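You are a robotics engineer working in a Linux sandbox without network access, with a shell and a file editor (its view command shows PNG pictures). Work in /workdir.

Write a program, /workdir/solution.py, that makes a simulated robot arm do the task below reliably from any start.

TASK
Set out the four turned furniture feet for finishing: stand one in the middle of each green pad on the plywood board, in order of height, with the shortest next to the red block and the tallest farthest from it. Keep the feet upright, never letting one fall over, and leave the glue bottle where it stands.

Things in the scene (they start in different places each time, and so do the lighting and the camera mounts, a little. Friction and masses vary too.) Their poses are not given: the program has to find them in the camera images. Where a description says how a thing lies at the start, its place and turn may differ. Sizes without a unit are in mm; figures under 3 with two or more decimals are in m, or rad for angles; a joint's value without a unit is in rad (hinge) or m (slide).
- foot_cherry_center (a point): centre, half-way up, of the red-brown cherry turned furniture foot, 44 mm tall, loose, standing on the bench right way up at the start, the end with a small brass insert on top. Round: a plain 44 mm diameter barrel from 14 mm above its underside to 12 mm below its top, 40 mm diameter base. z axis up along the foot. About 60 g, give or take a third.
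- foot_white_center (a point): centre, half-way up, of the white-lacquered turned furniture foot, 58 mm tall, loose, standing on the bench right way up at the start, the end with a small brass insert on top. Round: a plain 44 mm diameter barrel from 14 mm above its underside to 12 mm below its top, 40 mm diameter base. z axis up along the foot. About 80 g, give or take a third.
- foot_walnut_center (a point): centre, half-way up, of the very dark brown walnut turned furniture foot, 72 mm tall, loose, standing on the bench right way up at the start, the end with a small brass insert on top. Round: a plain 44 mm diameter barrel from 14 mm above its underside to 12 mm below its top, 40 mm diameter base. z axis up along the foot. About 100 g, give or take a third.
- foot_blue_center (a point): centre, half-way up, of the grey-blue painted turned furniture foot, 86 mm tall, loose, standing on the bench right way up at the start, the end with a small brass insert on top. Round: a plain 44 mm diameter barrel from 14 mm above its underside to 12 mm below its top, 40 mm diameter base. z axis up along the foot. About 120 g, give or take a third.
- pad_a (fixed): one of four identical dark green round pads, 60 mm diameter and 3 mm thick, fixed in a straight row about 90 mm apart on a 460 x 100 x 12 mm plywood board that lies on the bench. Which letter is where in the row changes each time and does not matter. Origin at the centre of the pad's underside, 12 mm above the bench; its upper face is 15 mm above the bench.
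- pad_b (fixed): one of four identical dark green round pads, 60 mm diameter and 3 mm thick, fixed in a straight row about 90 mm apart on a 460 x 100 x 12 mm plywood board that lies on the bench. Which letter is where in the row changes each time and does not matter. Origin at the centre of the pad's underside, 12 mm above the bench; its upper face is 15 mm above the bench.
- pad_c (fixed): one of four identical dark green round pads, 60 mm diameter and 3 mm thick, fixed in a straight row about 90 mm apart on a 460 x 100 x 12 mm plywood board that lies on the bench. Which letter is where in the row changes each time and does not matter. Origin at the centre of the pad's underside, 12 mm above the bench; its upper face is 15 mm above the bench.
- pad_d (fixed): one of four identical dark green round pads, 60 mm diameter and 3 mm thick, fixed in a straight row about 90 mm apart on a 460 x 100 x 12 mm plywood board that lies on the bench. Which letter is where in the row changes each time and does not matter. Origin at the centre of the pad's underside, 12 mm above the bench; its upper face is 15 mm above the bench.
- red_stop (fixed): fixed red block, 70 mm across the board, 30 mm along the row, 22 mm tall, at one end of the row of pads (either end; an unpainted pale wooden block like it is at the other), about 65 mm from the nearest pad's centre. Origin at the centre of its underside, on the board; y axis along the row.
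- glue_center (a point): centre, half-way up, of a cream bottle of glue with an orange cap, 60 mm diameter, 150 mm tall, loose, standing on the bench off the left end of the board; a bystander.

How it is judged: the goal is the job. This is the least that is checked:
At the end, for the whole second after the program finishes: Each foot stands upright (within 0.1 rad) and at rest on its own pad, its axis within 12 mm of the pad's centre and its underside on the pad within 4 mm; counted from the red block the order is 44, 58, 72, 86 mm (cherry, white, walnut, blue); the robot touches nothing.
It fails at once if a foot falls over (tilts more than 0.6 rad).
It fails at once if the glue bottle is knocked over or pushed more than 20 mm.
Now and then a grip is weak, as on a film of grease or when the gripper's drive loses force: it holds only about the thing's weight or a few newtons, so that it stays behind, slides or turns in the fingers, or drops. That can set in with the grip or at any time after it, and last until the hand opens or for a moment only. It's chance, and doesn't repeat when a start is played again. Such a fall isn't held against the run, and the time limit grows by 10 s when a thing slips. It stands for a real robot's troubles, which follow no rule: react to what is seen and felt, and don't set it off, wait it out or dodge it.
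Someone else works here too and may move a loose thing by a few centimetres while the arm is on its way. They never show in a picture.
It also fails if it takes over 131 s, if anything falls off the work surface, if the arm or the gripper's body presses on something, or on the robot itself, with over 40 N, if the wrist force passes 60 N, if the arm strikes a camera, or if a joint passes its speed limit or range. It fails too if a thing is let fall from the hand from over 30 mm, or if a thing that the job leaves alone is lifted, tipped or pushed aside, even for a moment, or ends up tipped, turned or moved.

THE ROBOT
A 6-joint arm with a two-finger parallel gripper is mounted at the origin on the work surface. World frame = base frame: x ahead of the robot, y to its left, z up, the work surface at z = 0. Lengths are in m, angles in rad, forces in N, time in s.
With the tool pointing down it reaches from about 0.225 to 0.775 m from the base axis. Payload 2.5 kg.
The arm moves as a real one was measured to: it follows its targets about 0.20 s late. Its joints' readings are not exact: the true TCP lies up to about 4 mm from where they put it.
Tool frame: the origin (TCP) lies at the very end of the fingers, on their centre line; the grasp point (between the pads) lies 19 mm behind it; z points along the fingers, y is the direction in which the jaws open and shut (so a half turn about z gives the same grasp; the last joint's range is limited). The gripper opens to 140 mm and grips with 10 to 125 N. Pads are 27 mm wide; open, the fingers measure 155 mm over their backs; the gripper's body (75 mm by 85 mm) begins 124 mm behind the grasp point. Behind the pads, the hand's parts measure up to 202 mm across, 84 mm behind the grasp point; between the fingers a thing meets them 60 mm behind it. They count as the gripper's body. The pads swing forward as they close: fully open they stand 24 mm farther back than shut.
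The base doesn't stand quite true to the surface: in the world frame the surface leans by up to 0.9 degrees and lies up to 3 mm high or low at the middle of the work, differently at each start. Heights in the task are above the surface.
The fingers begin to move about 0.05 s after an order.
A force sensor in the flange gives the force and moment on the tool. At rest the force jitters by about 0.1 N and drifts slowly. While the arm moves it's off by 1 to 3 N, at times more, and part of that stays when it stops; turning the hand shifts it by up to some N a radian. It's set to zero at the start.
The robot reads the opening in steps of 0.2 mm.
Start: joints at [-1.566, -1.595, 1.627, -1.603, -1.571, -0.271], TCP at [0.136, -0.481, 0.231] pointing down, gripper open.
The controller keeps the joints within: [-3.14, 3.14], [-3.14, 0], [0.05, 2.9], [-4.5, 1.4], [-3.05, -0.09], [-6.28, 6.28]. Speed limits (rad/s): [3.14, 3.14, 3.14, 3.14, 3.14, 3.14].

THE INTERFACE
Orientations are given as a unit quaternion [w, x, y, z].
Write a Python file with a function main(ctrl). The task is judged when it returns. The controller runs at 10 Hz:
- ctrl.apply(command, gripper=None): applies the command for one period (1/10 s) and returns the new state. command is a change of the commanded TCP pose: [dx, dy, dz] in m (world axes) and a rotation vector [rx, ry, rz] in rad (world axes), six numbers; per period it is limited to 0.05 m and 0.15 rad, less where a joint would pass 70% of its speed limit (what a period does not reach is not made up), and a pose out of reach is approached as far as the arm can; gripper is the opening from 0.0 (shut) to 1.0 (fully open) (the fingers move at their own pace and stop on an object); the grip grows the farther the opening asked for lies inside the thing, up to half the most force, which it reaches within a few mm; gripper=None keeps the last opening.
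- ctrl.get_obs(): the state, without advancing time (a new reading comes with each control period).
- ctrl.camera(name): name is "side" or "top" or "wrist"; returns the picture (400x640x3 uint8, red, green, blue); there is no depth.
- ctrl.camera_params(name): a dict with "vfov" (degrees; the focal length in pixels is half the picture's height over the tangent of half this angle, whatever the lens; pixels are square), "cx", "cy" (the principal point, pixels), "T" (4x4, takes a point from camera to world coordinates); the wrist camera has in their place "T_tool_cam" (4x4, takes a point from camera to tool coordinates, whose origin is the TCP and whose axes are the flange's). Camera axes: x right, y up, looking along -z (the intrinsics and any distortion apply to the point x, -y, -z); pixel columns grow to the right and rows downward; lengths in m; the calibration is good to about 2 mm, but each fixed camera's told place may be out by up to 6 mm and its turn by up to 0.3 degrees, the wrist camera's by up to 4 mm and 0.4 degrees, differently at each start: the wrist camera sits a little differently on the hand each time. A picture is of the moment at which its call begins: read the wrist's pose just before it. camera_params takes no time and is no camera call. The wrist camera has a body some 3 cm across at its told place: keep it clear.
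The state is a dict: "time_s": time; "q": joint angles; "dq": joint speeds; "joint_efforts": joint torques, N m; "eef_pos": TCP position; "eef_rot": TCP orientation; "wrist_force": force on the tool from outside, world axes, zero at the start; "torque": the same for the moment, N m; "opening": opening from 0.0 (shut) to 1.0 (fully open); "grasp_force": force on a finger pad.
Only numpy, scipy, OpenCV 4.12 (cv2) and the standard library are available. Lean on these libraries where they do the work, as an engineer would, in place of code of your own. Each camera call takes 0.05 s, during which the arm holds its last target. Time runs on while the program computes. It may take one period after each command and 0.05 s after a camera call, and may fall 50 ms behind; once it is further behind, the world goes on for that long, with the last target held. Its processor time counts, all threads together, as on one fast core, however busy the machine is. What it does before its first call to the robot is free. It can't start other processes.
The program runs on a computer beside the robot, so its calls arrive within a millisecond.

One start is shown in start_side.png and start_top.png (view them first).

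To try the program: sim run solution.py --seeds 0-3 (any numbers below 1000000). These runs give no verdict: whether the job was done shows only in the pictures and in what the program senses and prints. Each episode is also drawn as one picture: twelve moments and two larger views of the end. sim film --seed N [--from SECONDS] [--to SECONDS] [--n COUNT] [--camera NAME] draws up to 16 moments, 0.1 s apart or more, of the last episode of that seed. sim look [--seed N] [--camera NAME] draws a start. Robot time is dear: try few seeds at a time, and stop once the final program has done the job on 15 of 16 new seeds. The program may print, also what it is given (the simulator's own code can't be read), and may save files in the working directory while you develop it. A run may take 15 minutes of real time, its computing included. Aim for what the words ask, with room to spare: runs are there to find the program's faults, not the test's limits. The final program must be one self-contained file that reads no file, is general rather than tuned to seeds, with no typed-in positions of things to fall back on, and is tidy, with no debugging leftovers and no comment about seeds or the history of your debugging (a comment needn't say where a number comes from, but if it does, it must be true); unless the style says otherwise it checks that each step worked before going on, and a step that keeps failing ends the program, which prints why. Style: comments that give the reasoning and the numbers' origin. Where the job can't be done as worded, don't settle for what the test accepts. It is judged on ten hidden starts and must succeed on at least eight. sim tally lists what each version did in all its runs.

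View /workdir/start_side.png

View /workdir/start_top.png

```bash
cd /workdir; ls -la; sim --help; sim run --help; sim look --help; sim film --help; python3 -c "import cv2,scipy,numpy;print(cv2.__version__,scipy.__version__,numpy.__version__)"; nproc
```

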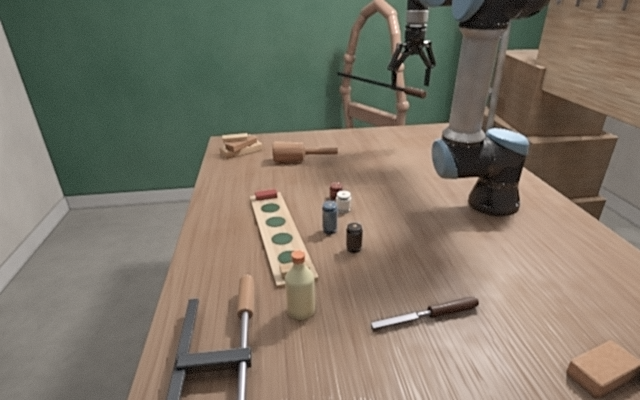

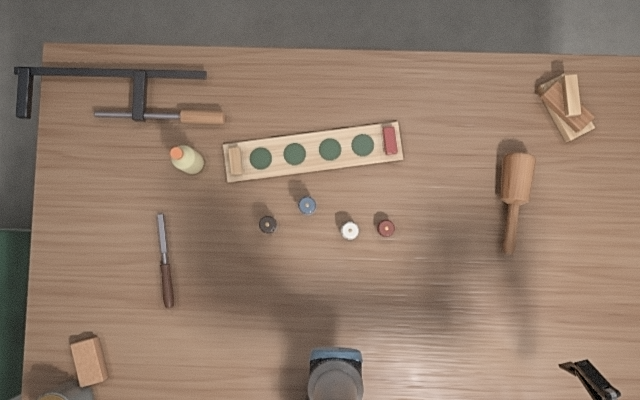

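```text
total 700
drwxr-xr-x  3 agent agent   4096 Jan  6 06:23 .
drwxr-xr-x 23 root  root    4096 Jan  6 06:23 ..
drwxr-xr-x  2 agent agent   4096 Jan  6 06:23 pics
-rw-r--r--  1 agent agent 357191 Jan  1  1970 start_side.png
-rw-r--r--  1 agent agent 342140 Jan  1  1970 start_top.png
usage: sim [-h] {run,look,film,tally} ...

positional arguments:
  {run,look,film,tally}

options:
  -h, --help            show this help message and exit
usage: sim run [-h] [--seeds SEEDS] [--film] program

positional arguments:
  program

options:
  -h, --help     show this help message and exit
  --seeds SEEDS
  --film
usage: sim look [-h] [--seed SEED] [--camera CAMERA]

options:
  -h, --help       show this help message and exit
  --seed SEED
  --camera CAMERA
usage: sim film [-h] [--seed SEED] [--from START] [--to STOP] [--n N]
                [--camera CAMERA]

options:
  -h, --help       show this help message and exit
  --seed SEED
  --from START
  --to STOP
  --n N
  --camera CAMERA
4.12.0 1.16.1 2.3.5
4
```

```bash
cd /workdir; for s in 0 1 2 3 4 5 6 7 8 9 10 11; do sim look --seed $s --camera top; done; sim look --seed 0 --camera wrist; sim look --seed 0 --camera side; ls pics; sim tally
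```

```text
picture: /workdir/pics/look_1.png
picture: /workdir/pics/look_2.png
picture: /workdir/pics/look_3.png
picture: /workdir/pics/look_4.png
picture: /workdir/pics/look_5.png
picture: /workdir/pics/look_6.png
picture: /workdir/pics/look_7.png
picture: /workdir/pics/look_8.png
picture: /workdir/pics/look_9.png
picture: /workdir/pics/look_10.png
picture: /workdir/pics/look_11.png
picture: /workdir/pics/look_12.png
picture: /workdir/pics/look_13.png
picture: /workdir/pics/look_14.png
look_1.png
look_10.png
look_11.png
look_12.png
look_13.png
look_14.png
look_2.png
look_3.png
look_4.png
look_5.png
look_6.png
look_7.png
look_8.png
look_9.png
no runs yet
```

```bash
cd /workdir; python3 -c "
import cv2,numpy as np
im=[cv2.imread(f'pics/look_{i}.png') for i in range(1,15)]
print([i.shape for i in im])
cv2.imwrite('m.png',np.vstack([np.hstack(im[i*3:i*3+3]) for i in range(4)]))
cv2.imwrite('m2.png',np.hstack(im[12:14]))
"
```

View /workdir/m.png

View /workdir/m2.png

```text
[(400, 640, 3), (400, 640, 3), (400, 640, 3), (400, 640, 3), (400, 640, 3), (400, 640, 3), (400, 640, 3), (400, 640, 3), (400, 640, 3), (400, 640, 3), (400, 640, 3), (400, 640, 3), (400, 640, 3), (400, 640, 3)]
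```

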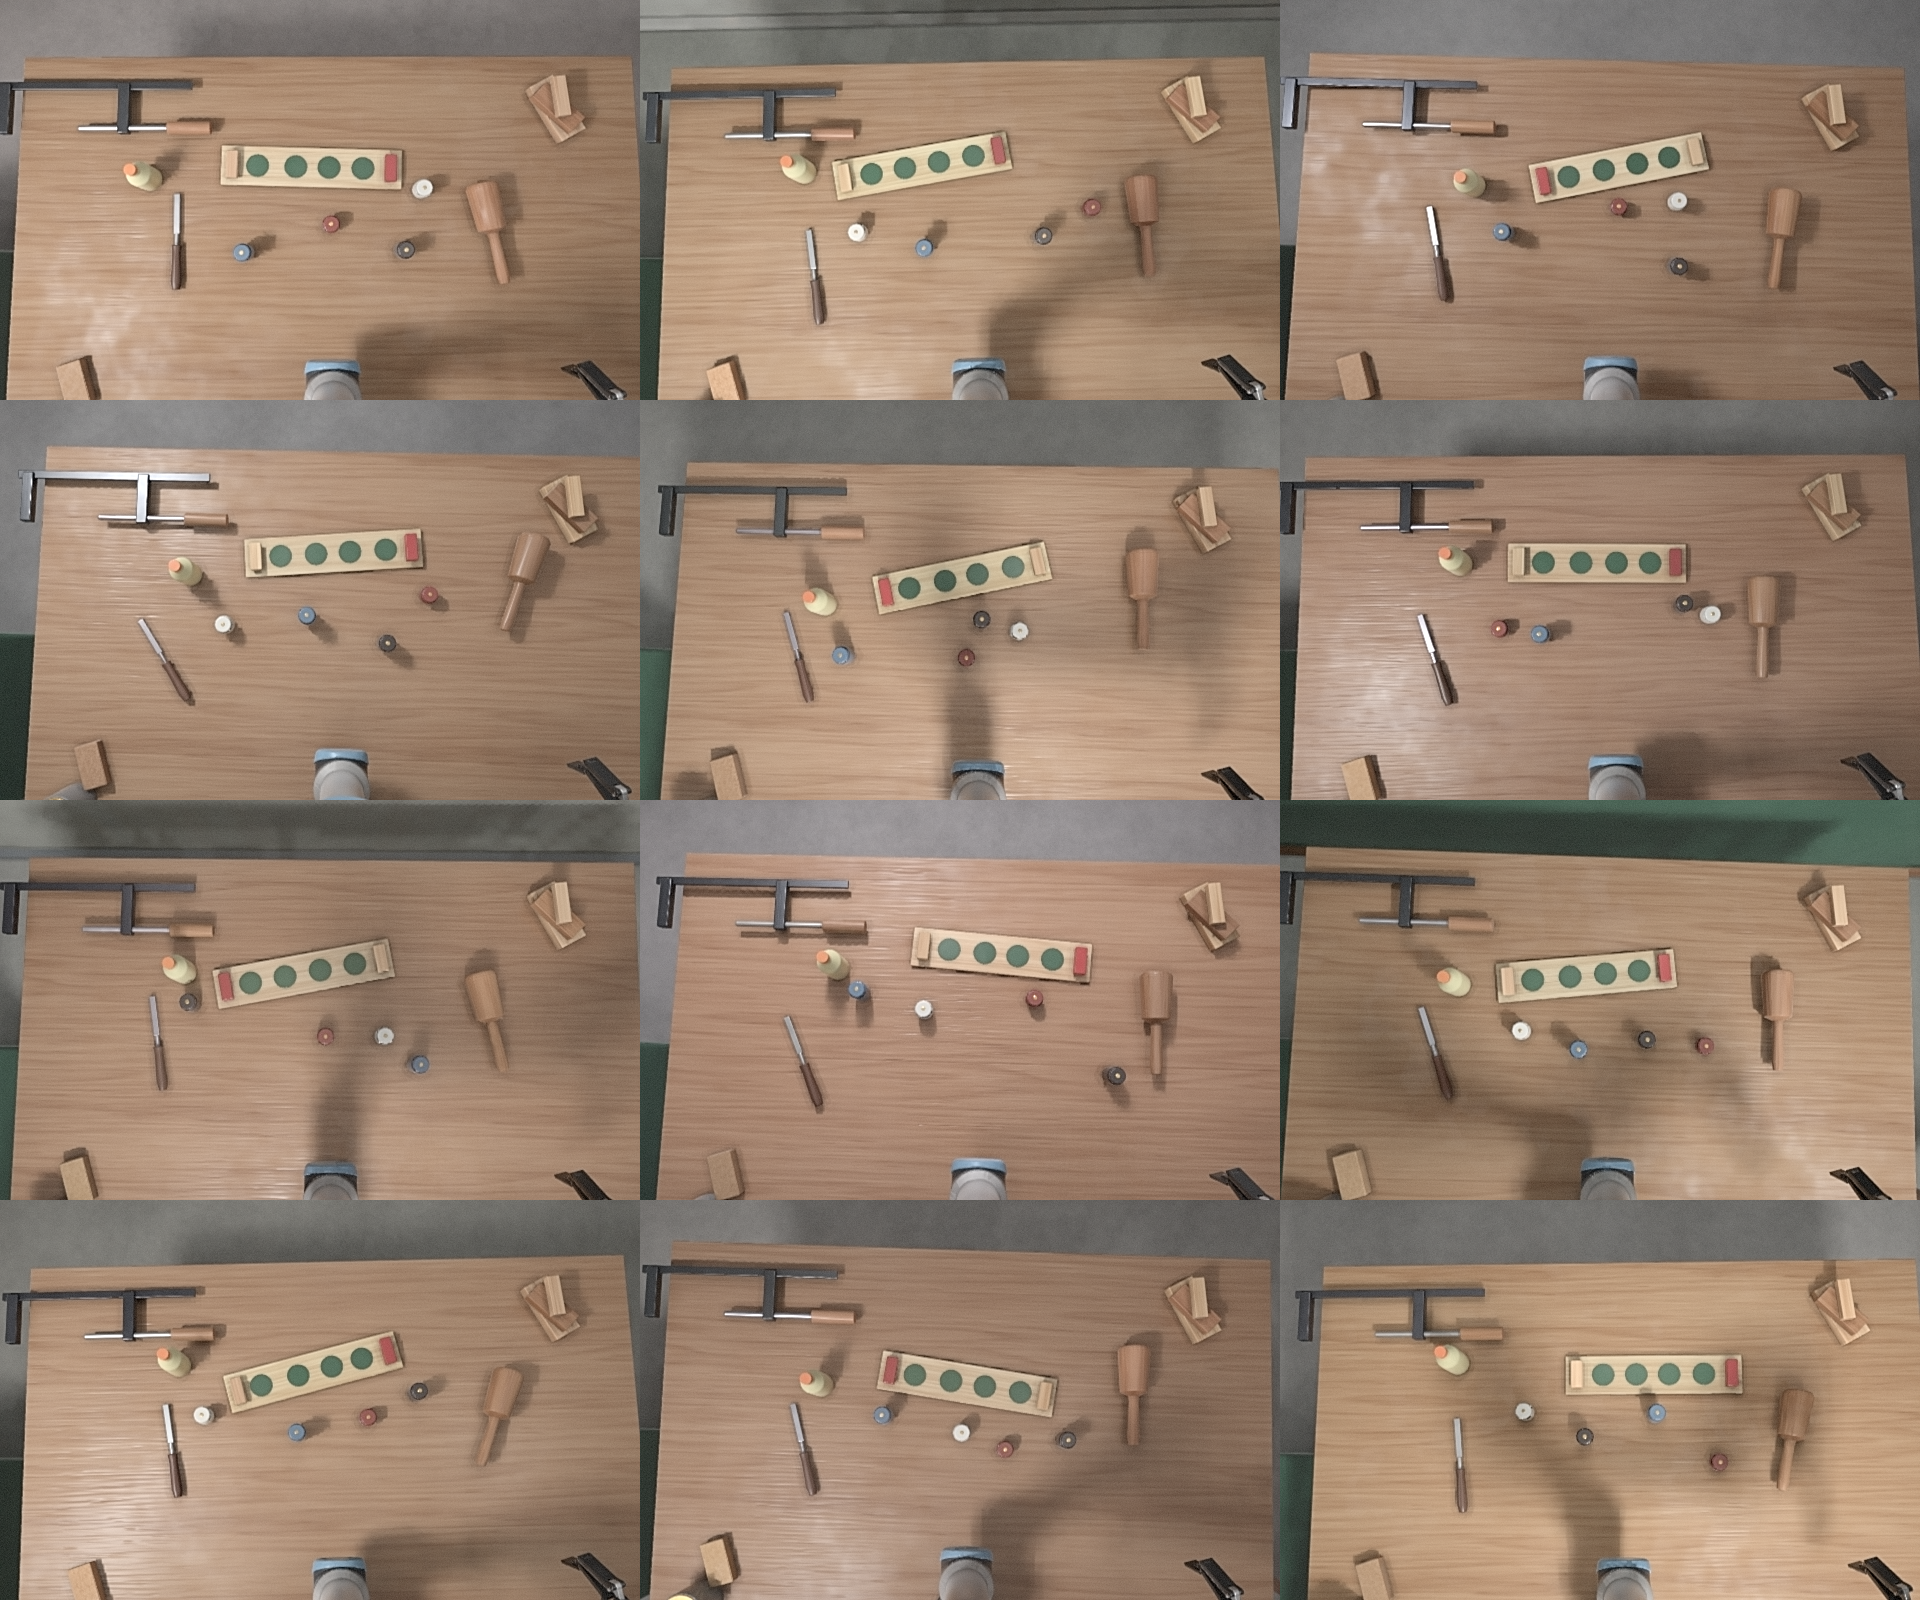

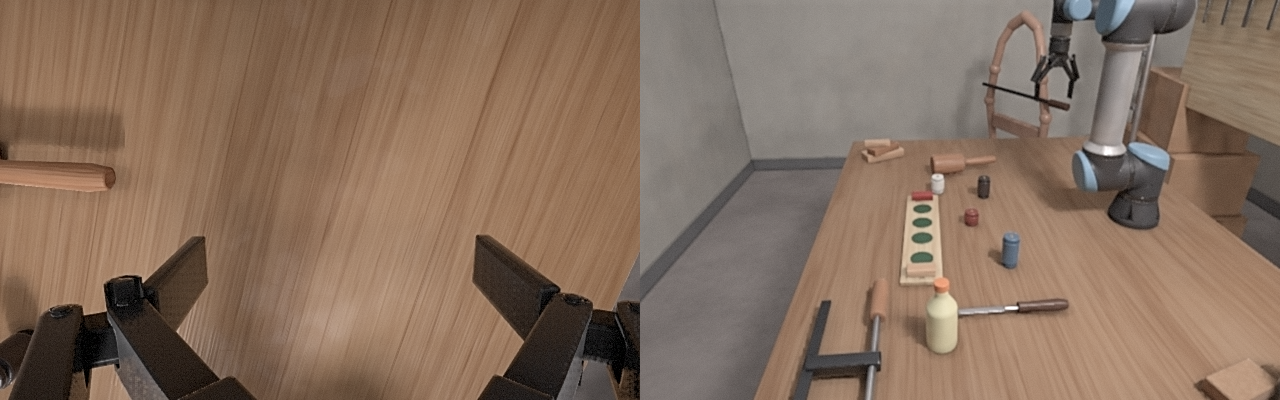

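```bash
cd /workdir; mkdir -p d; cat > probe.py <<'E'
import numpy as np, cv2, pickle
from scipy.spatial.transform import Rotation as R
def rot(q): return R.from_quat([q[1],q[2],q[3],q[0]])
def main(ctrl):
    np.set_printoptions(precision=4,suppress=True,linewidth=200)
    o=ctrl.get_obs(); print(o)
    P={n:ctrl.camera_params(n) for n in ('top','side','wrist')}; print(P)
    print(rot(o['eef_rot']).as_matrix())
    L=[]
    def snap(t):
        o=ctrl.get_obs(); L.append((t,o,{n:ctrl.camera(n) for n in ('wrist','top','side')}))
    snap('start')
    p=np.array(o['eef_pos']); r=rot(o['eef_rot'])
    def go(tp,tr,n,g=None,pr=False):
        nonlocal p,r
        d=(np.array(tp)-p); w=(tr*r.inv()).as_rotvec()
        s=np.linspace(0,1,n+1); s=s*s*(3-2*s)
        for k in np.diff(s):
            o=ctrl.apply(list(d*k)+list(w*k),g)
            if pr: print(round(o['time_s'],2),o['eef_pos'],o['wrist_force'],o['opening'])
        p=np.array(tp); r=tr
        for k in range(8):
            o=ctrl.apply([0]*6,g)
            if pr or k==7: print('  ',round(o['time_s'],2),np.array(o['eef_pos'])-p,(rot(o['eef_rot'])*r.inv()).as_rotvec(),o['wrist_force'],o['opening'],o['q'])
    r0=r
    go([0.42,-0.2,0.25],R.from_euler('z',1.27)*r0,20,pr=True); snap('a')
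    go([0.42,0.0,0.25],r,10,0.6,True); snap('b')
    go([0.45,0.0,0.14],r,10,0.5); snap('c')
    go([0.58,0.0,0.14],r,10,0.3); snap('d')
    go([0.58,0.0,0.14],R.from_euler('z',1.5)*r,18,0.0); snap('e')
    go([0.40,0.2,0.14],r,18,0.6); snap('f')
    pickle.dump((P,L),open('d/probe.pkl','wb'))
E
sim run probe.py --seeds 0
```

```text
seed 0: ran (15.75 s)
  peaks (forces smoothed over 0.04 s; joint_speed as a share of its limit): {'wrist_N': 1.05, 'joint_speed': 0.39}
  printed:
    {'time_s': 0.0, 'q': array([-1.5663, -1.5945,  1.6272, -1.6035, -1.5708, -0.2714]), 'dq': array([ 0.0007,  0.    , -0.0005, -0.0004, -0.0001, -0.0003]), 'joint_efforts': array([ -0.121 , -22.4133, -23.7174,  -2.6462,  -0.007 ,   0.0016]), 'eef_pos': array([ 0.1362, -0.4811,  0.2312]), 'eef_rot': array([-0.    ,  0.7976, -0.6032, -0.    ]), 'wrist_force': array([0., 0., 0.]), 'torque': array([-0.    , -0.0007,  0.0004]), 'grasp_force': 0.0, 'opening': 1.0006857142857142}
    {'top': {'vfov': 44.26688825320002, 'cx': 315.37381648522177, 'cy': 208.17900909143654, 'T': array([[-0.0073,  0.9956, -0.0931,  0.4346],
           [-1.    , -0.0079, -0.0057,  0.0304],
           [-0.0064,  0.093 ,  0.9956,  1.2536],
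           [ 0.    ,  0.    ,  0.    ,  1.    ]])}, 'side': {'vfov': 52.116730656432686, 'cx': 318.70170568477556, 'cy': 206.0663508498561, 'T': array([[-0.9945, -0.0316,  0.1001,  0.6609],
           [ 0.1031, -0.4727,  0.8752,  1.0406],
           [ 0.0197,  0.8807,  0.4734,  0.6216],
           [ 0.    ,  0.    ,  0.    ,  1.    ]])}, 'wrist': {'vfov': 53.1038337526549, 'cx': 324.4659157621996, 'cy': 201.414194566356, 'T_tool_cam': array([[ 0.0012,  0.9752,  0.2215,  0.0745],
           [ 1.    , -0.0011, -0.0006, -0.0074],
           [-0.0003,  0.2215, -0.9752, -0.2247],
           [ 0.    ,  0.    ,  0.    ,  1.    ]])}}
    [[ 0.2724 -0.9622 -0.    ]
     [-0.9622 -0.2724  0.    ]
     [-0.     -0.     -1.    ]]
    0.25 [ 0.1363 -0.481   0.2312] [-0.2402 -0.3481 -0.058 ] 1.0006857142857142
    0.35 [ 0.1374 -0.4799  0.2313] [-0.5456  0.0419  0.2253] 1.0006857142857142
    0.45 [ 0.1409 -0.4764  0.2315] [-0.6976 -0.5454  0.1676] 1.0006857142857142
    0.55 [ 0.1475 -0.47    0.2319] [-1.2833 -0.3973 -0.769 ] 1.0006857142857142
    0.65 [ 0.1573 -0.4606  0.2326] [-1.7128  0.3313  0.1085] 1.0006857142857142
    0.75 [ 0.1698 -0.4483  0.2334] [-2.8436 -0.7477  0.5263] 1.0006857142857142
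    0.85 [ 0.1849 -0.4337  0.2345] [-2.2264 -1.0035  0.0228] 1.0006857142857142
    0.95 [ 0.202  -0.417   0.2356] [-3.5467 -0.951  -0.518 ] 1.0006857142857142
    1.05 [ 0.2208 -0.3988  0.2369] [-3.8285 -0.2483 -0.039 ] 1.0006857142857142
    1.15 [ 0.2407 -0.3793  0.2381] [-4.0468 -0.3956 -0.1713] 1.0006857142857142
    1.25 [ 0.2614 -0.359   0.2396] [-5.5073 -0.6216 -0.0276] 1.0006857142857142
    1.35 [ 0.2823 -0.3384  0.2409] [-6.2766 -0.3799 -1.1612] 1.0006857142857142
    1.45 [ 0.3031 -0.3177  0.2422] [-6.7505 -2.06   -0.1611] 1.0006857142857142
    1.55 [ 0.3234 -0.2976  0.2436] [-7.294  -1.1056  0.0335] 1.0006857142857142
    1.65 [ 0.3428 -0.2782  0.2449] [-7.4881 -1.2802  0.4636] 1.0006857142857142
    1.75 [ 0.3608 -0.2602  0.2461] [-8.1677 -1.8764 -0.5399] 1.0006857142857142
    1.85 [ 0.377  -0.2438  0.2472] [-8.0086 -2.9676 -0.4453] 1.0006857142857142
    1.95 [ 0.3911 -0.2296  0.2481] [-7.9598 -3.2002 -0.3933] 1.0006857142857142
    2.05 [ 0.4025 -0.218   0.2489] [-8.3656 -3.7853 -0.0993] 1.0006857142857142
    2.15 [ 0.411  -0.2093  0.2494] [-9.5214 -3.462  -0.4696] 1.0006857142857142
       2.25 [-0.0039 -0.0041 -0.0002] [-0.0001 -0.0002 -0.018 ] [-9.5161 -4.1167  0.1588] 1.0006857142857142 [-0.7493 -1.6847  1.6632 -1.5495 -1.5707 -0.7063]
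       2.35 [-0.0015 -0.0016 -0.0001] [-0.     -0.0001 -0.007 ] [-9.5466 -4.6942 -0.2262] 1.0006857142857142 [-0.7415 -1.682   1.6605 -1.5494 -1.5707 -0.7095]
       2.45 [-0.0006 -0.0006 -0.    ] [-0.      0.     -0.0027] [-9.9406 -4.3879 -0.2994] 1.0006857142857142 [-0.7385 -1.6809  1.6594 -1.5493 -1.5708 -0.7108]
       2.55 [-0.0002 -0.0002 -0.    ] [ 0.      0.0001 -0.001 ] [-9.8453 -4.8483 -0.4206] 1.0006857142857142 [-0.7373 -1.6804  1.659  -1.5492 -1.5708 -0.7113]
       2.65 [-0.     -0.0001  0.    ] [-0.     -0.0001 -0.0004] [-9.5528 -4.7414 -0.3246] 1.0006857142857142 [-0.7369 -1.6803  1.6588 -1.5493 -1.5708 -0.7115]
       2.75 [-0. -0.  0.] [ 0.     -0.0001 -0.0001] [-10.0381  -4.7729  -0.2498] 1.0006857142857142 [-0.7367 -1.6803  1.6588 -1.5493 -1.5708 -0.7116]
       2.85 [ 0. -0.  0.] [ 0.     -0.0001 -0.0001] [-9.9591 -4.8959 -0.2972] 1.0006857142857142 [-0.7367 -1.6802  1.6588 -1.5493 -1.5708 -0.7116]
       2.95 [-0. -0.  0.] [-0. -0. -0.] [-9.8436 -4.7817 -0.3634] 1.0006857142857142 [-0.7366 -1.6802  1.6587 -1.5493 -1.5708 -0.7116]
    3.2 [ 0.42   -0.1998  0.25  ] [-9.8467 -5.4151 -0.5074] 0.9296142857142857
    3.3 [ 0.42   -0.1967  0.2499] [-9.741  -5.8473 -0.6222] 0.7505142857142857
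    3.4 [ 0.4201 -0.1876  0.2499] [-10.1478  -6.0854   0.1645] 0.6026857142857143
    3.5 [ 0.4204 -0.1715  0.2499] [-9.3273 -5.3043 -0.5491] 0.5998428571428571
    3.6 [ 0.4207 -0.1493  0.25  ] [-10.3163  -5.4757  -0.9818] 0.5998428571428571
    3.7 [ 0.421  -0.1231  0.2501] [-9.7219 -5.4325  0.0884] 0.5998428571428571
    3.8 [ 0.4212 -0.095   0.2501] [-9.4022 -5.1081  0.289 ] 0.5998428571428571
    3.9 [ 0.4213 -0.0672  0.2501] [-9.5448 -4.895  -0.8919] 0.5998428571428571
    4.0 [ 0.4211 -0.0423  0.2501] [-10.4277  -3.525   -0.3452] 0.5998428571428571
    4.1 [ 0.4208 -0.0225  0.2501] [-9.5908 -4.2388 -0.1304] 0.5998428571428571
       4.2 [ 0.0004 -0.0098  0.0001] [ 0.     -0.0002  0.0006] [-9.5128 -4.0549  0.2772] 0.5998428571428571 [-0.3478 -1.7917  1.7501 -1.5294 -1.5707 -0.3234]
       4.3 [ 0.0002 -0.0038  0.0001] [ 0.     -0.0002  0.0004] [-9.5723 -4.4089 -0.1454] 0.5998428571428571 [-0.3337 -1.7925  1.7508 -1.5292 -1.5707 -0.3092]
       4.4 [ 0.0001 -0.0014  0.0001] [ 0.     -0.0001  0.0002] [-10.1831  -4.5761  -0.2009] 0.5998428571428571 [-0.3281 -1.7927  1.751  -1.5291 -1.5708 -0.3033]
       4.5 [ 0.     -0.0005  0.    ] [-0.     -0.0001  0.0001] [-9.5836 -4.7806 -0.1129] 0.5998428571428571 [-0.326  -1.7928  1.7511 -1.5292 -1.5708 -0.3011]
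       4.6 [ 0.     -0.0002 -0.    ] [0.     0.0001 0.    ] [-9.6259 -4.7133 -0.1411] 0.5998428571428571 [-0.3252 -1.7928  1.7512 -1.5291 -1.5708 -0.3003]
       4.7 [ 0.     -0.0001  0.    ] [-0.0001 -0.0001 -0.0001] [-9.9169 -4.6851 -0.0579] 0.5998428571428571 [-0.3249 -1.7929  1.7512 -1.5292 -1.5708 -0.2999]
       4.8 [ 0.     -0.0001  0.    ] [-0. -0. -0.] [-9.6686 -4.776  -0.2653] 0.5998428571428571 [-0.3248 -1.7929  1.7512 -1.5291 -1.5708 -0.2998]
       4.9 [ 0. -0.  0.] [ 0.     -0.0001 -0.    ] [-9.7441 -4.7557 -0.2605] 0.5998428571428571 [-0.3248 -1.7928  1.7512 -1.5291 -1.5708 -0.2998]
       6.85 [ 0. -0.  0.] [-0.     -0.     -0.0001] [-9.5805 -4.5289  0.2993] 0.5003428571428571 [-0.3024 -1.6866  1.9479 -1.8321 -1.5708 -0.2774]
       8.8 [ 0. -0.  0.] [ 0.     -0.0001 -0.0001] [-10.0211  -4.7362   0.129 ] 0.29992142857142856 [-0.2332 -1.3714  1.618  -1.8174 -1.5708 -0.2081]
       11.55 [-0. -0.  0.] [ 0.     -0.     -0.0001] [ -6.6572 -16.2532  -0.2803] 0.0 [-0.2332 -1.3714  1.618  -1.8174 -1.5708 -1.7082]
       14.3 [-0. -0.  0.] [ 0.  0. -0.] [ -6.2909 -16.3801   0.0114] 0.5998428571428571 [ 0.1593 -1.6938  1.9541 -1.8311 -1.5708 -1.3157]
seed 0 drawn, picture: /workdir/pics/film_1_0.png
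1 run
```

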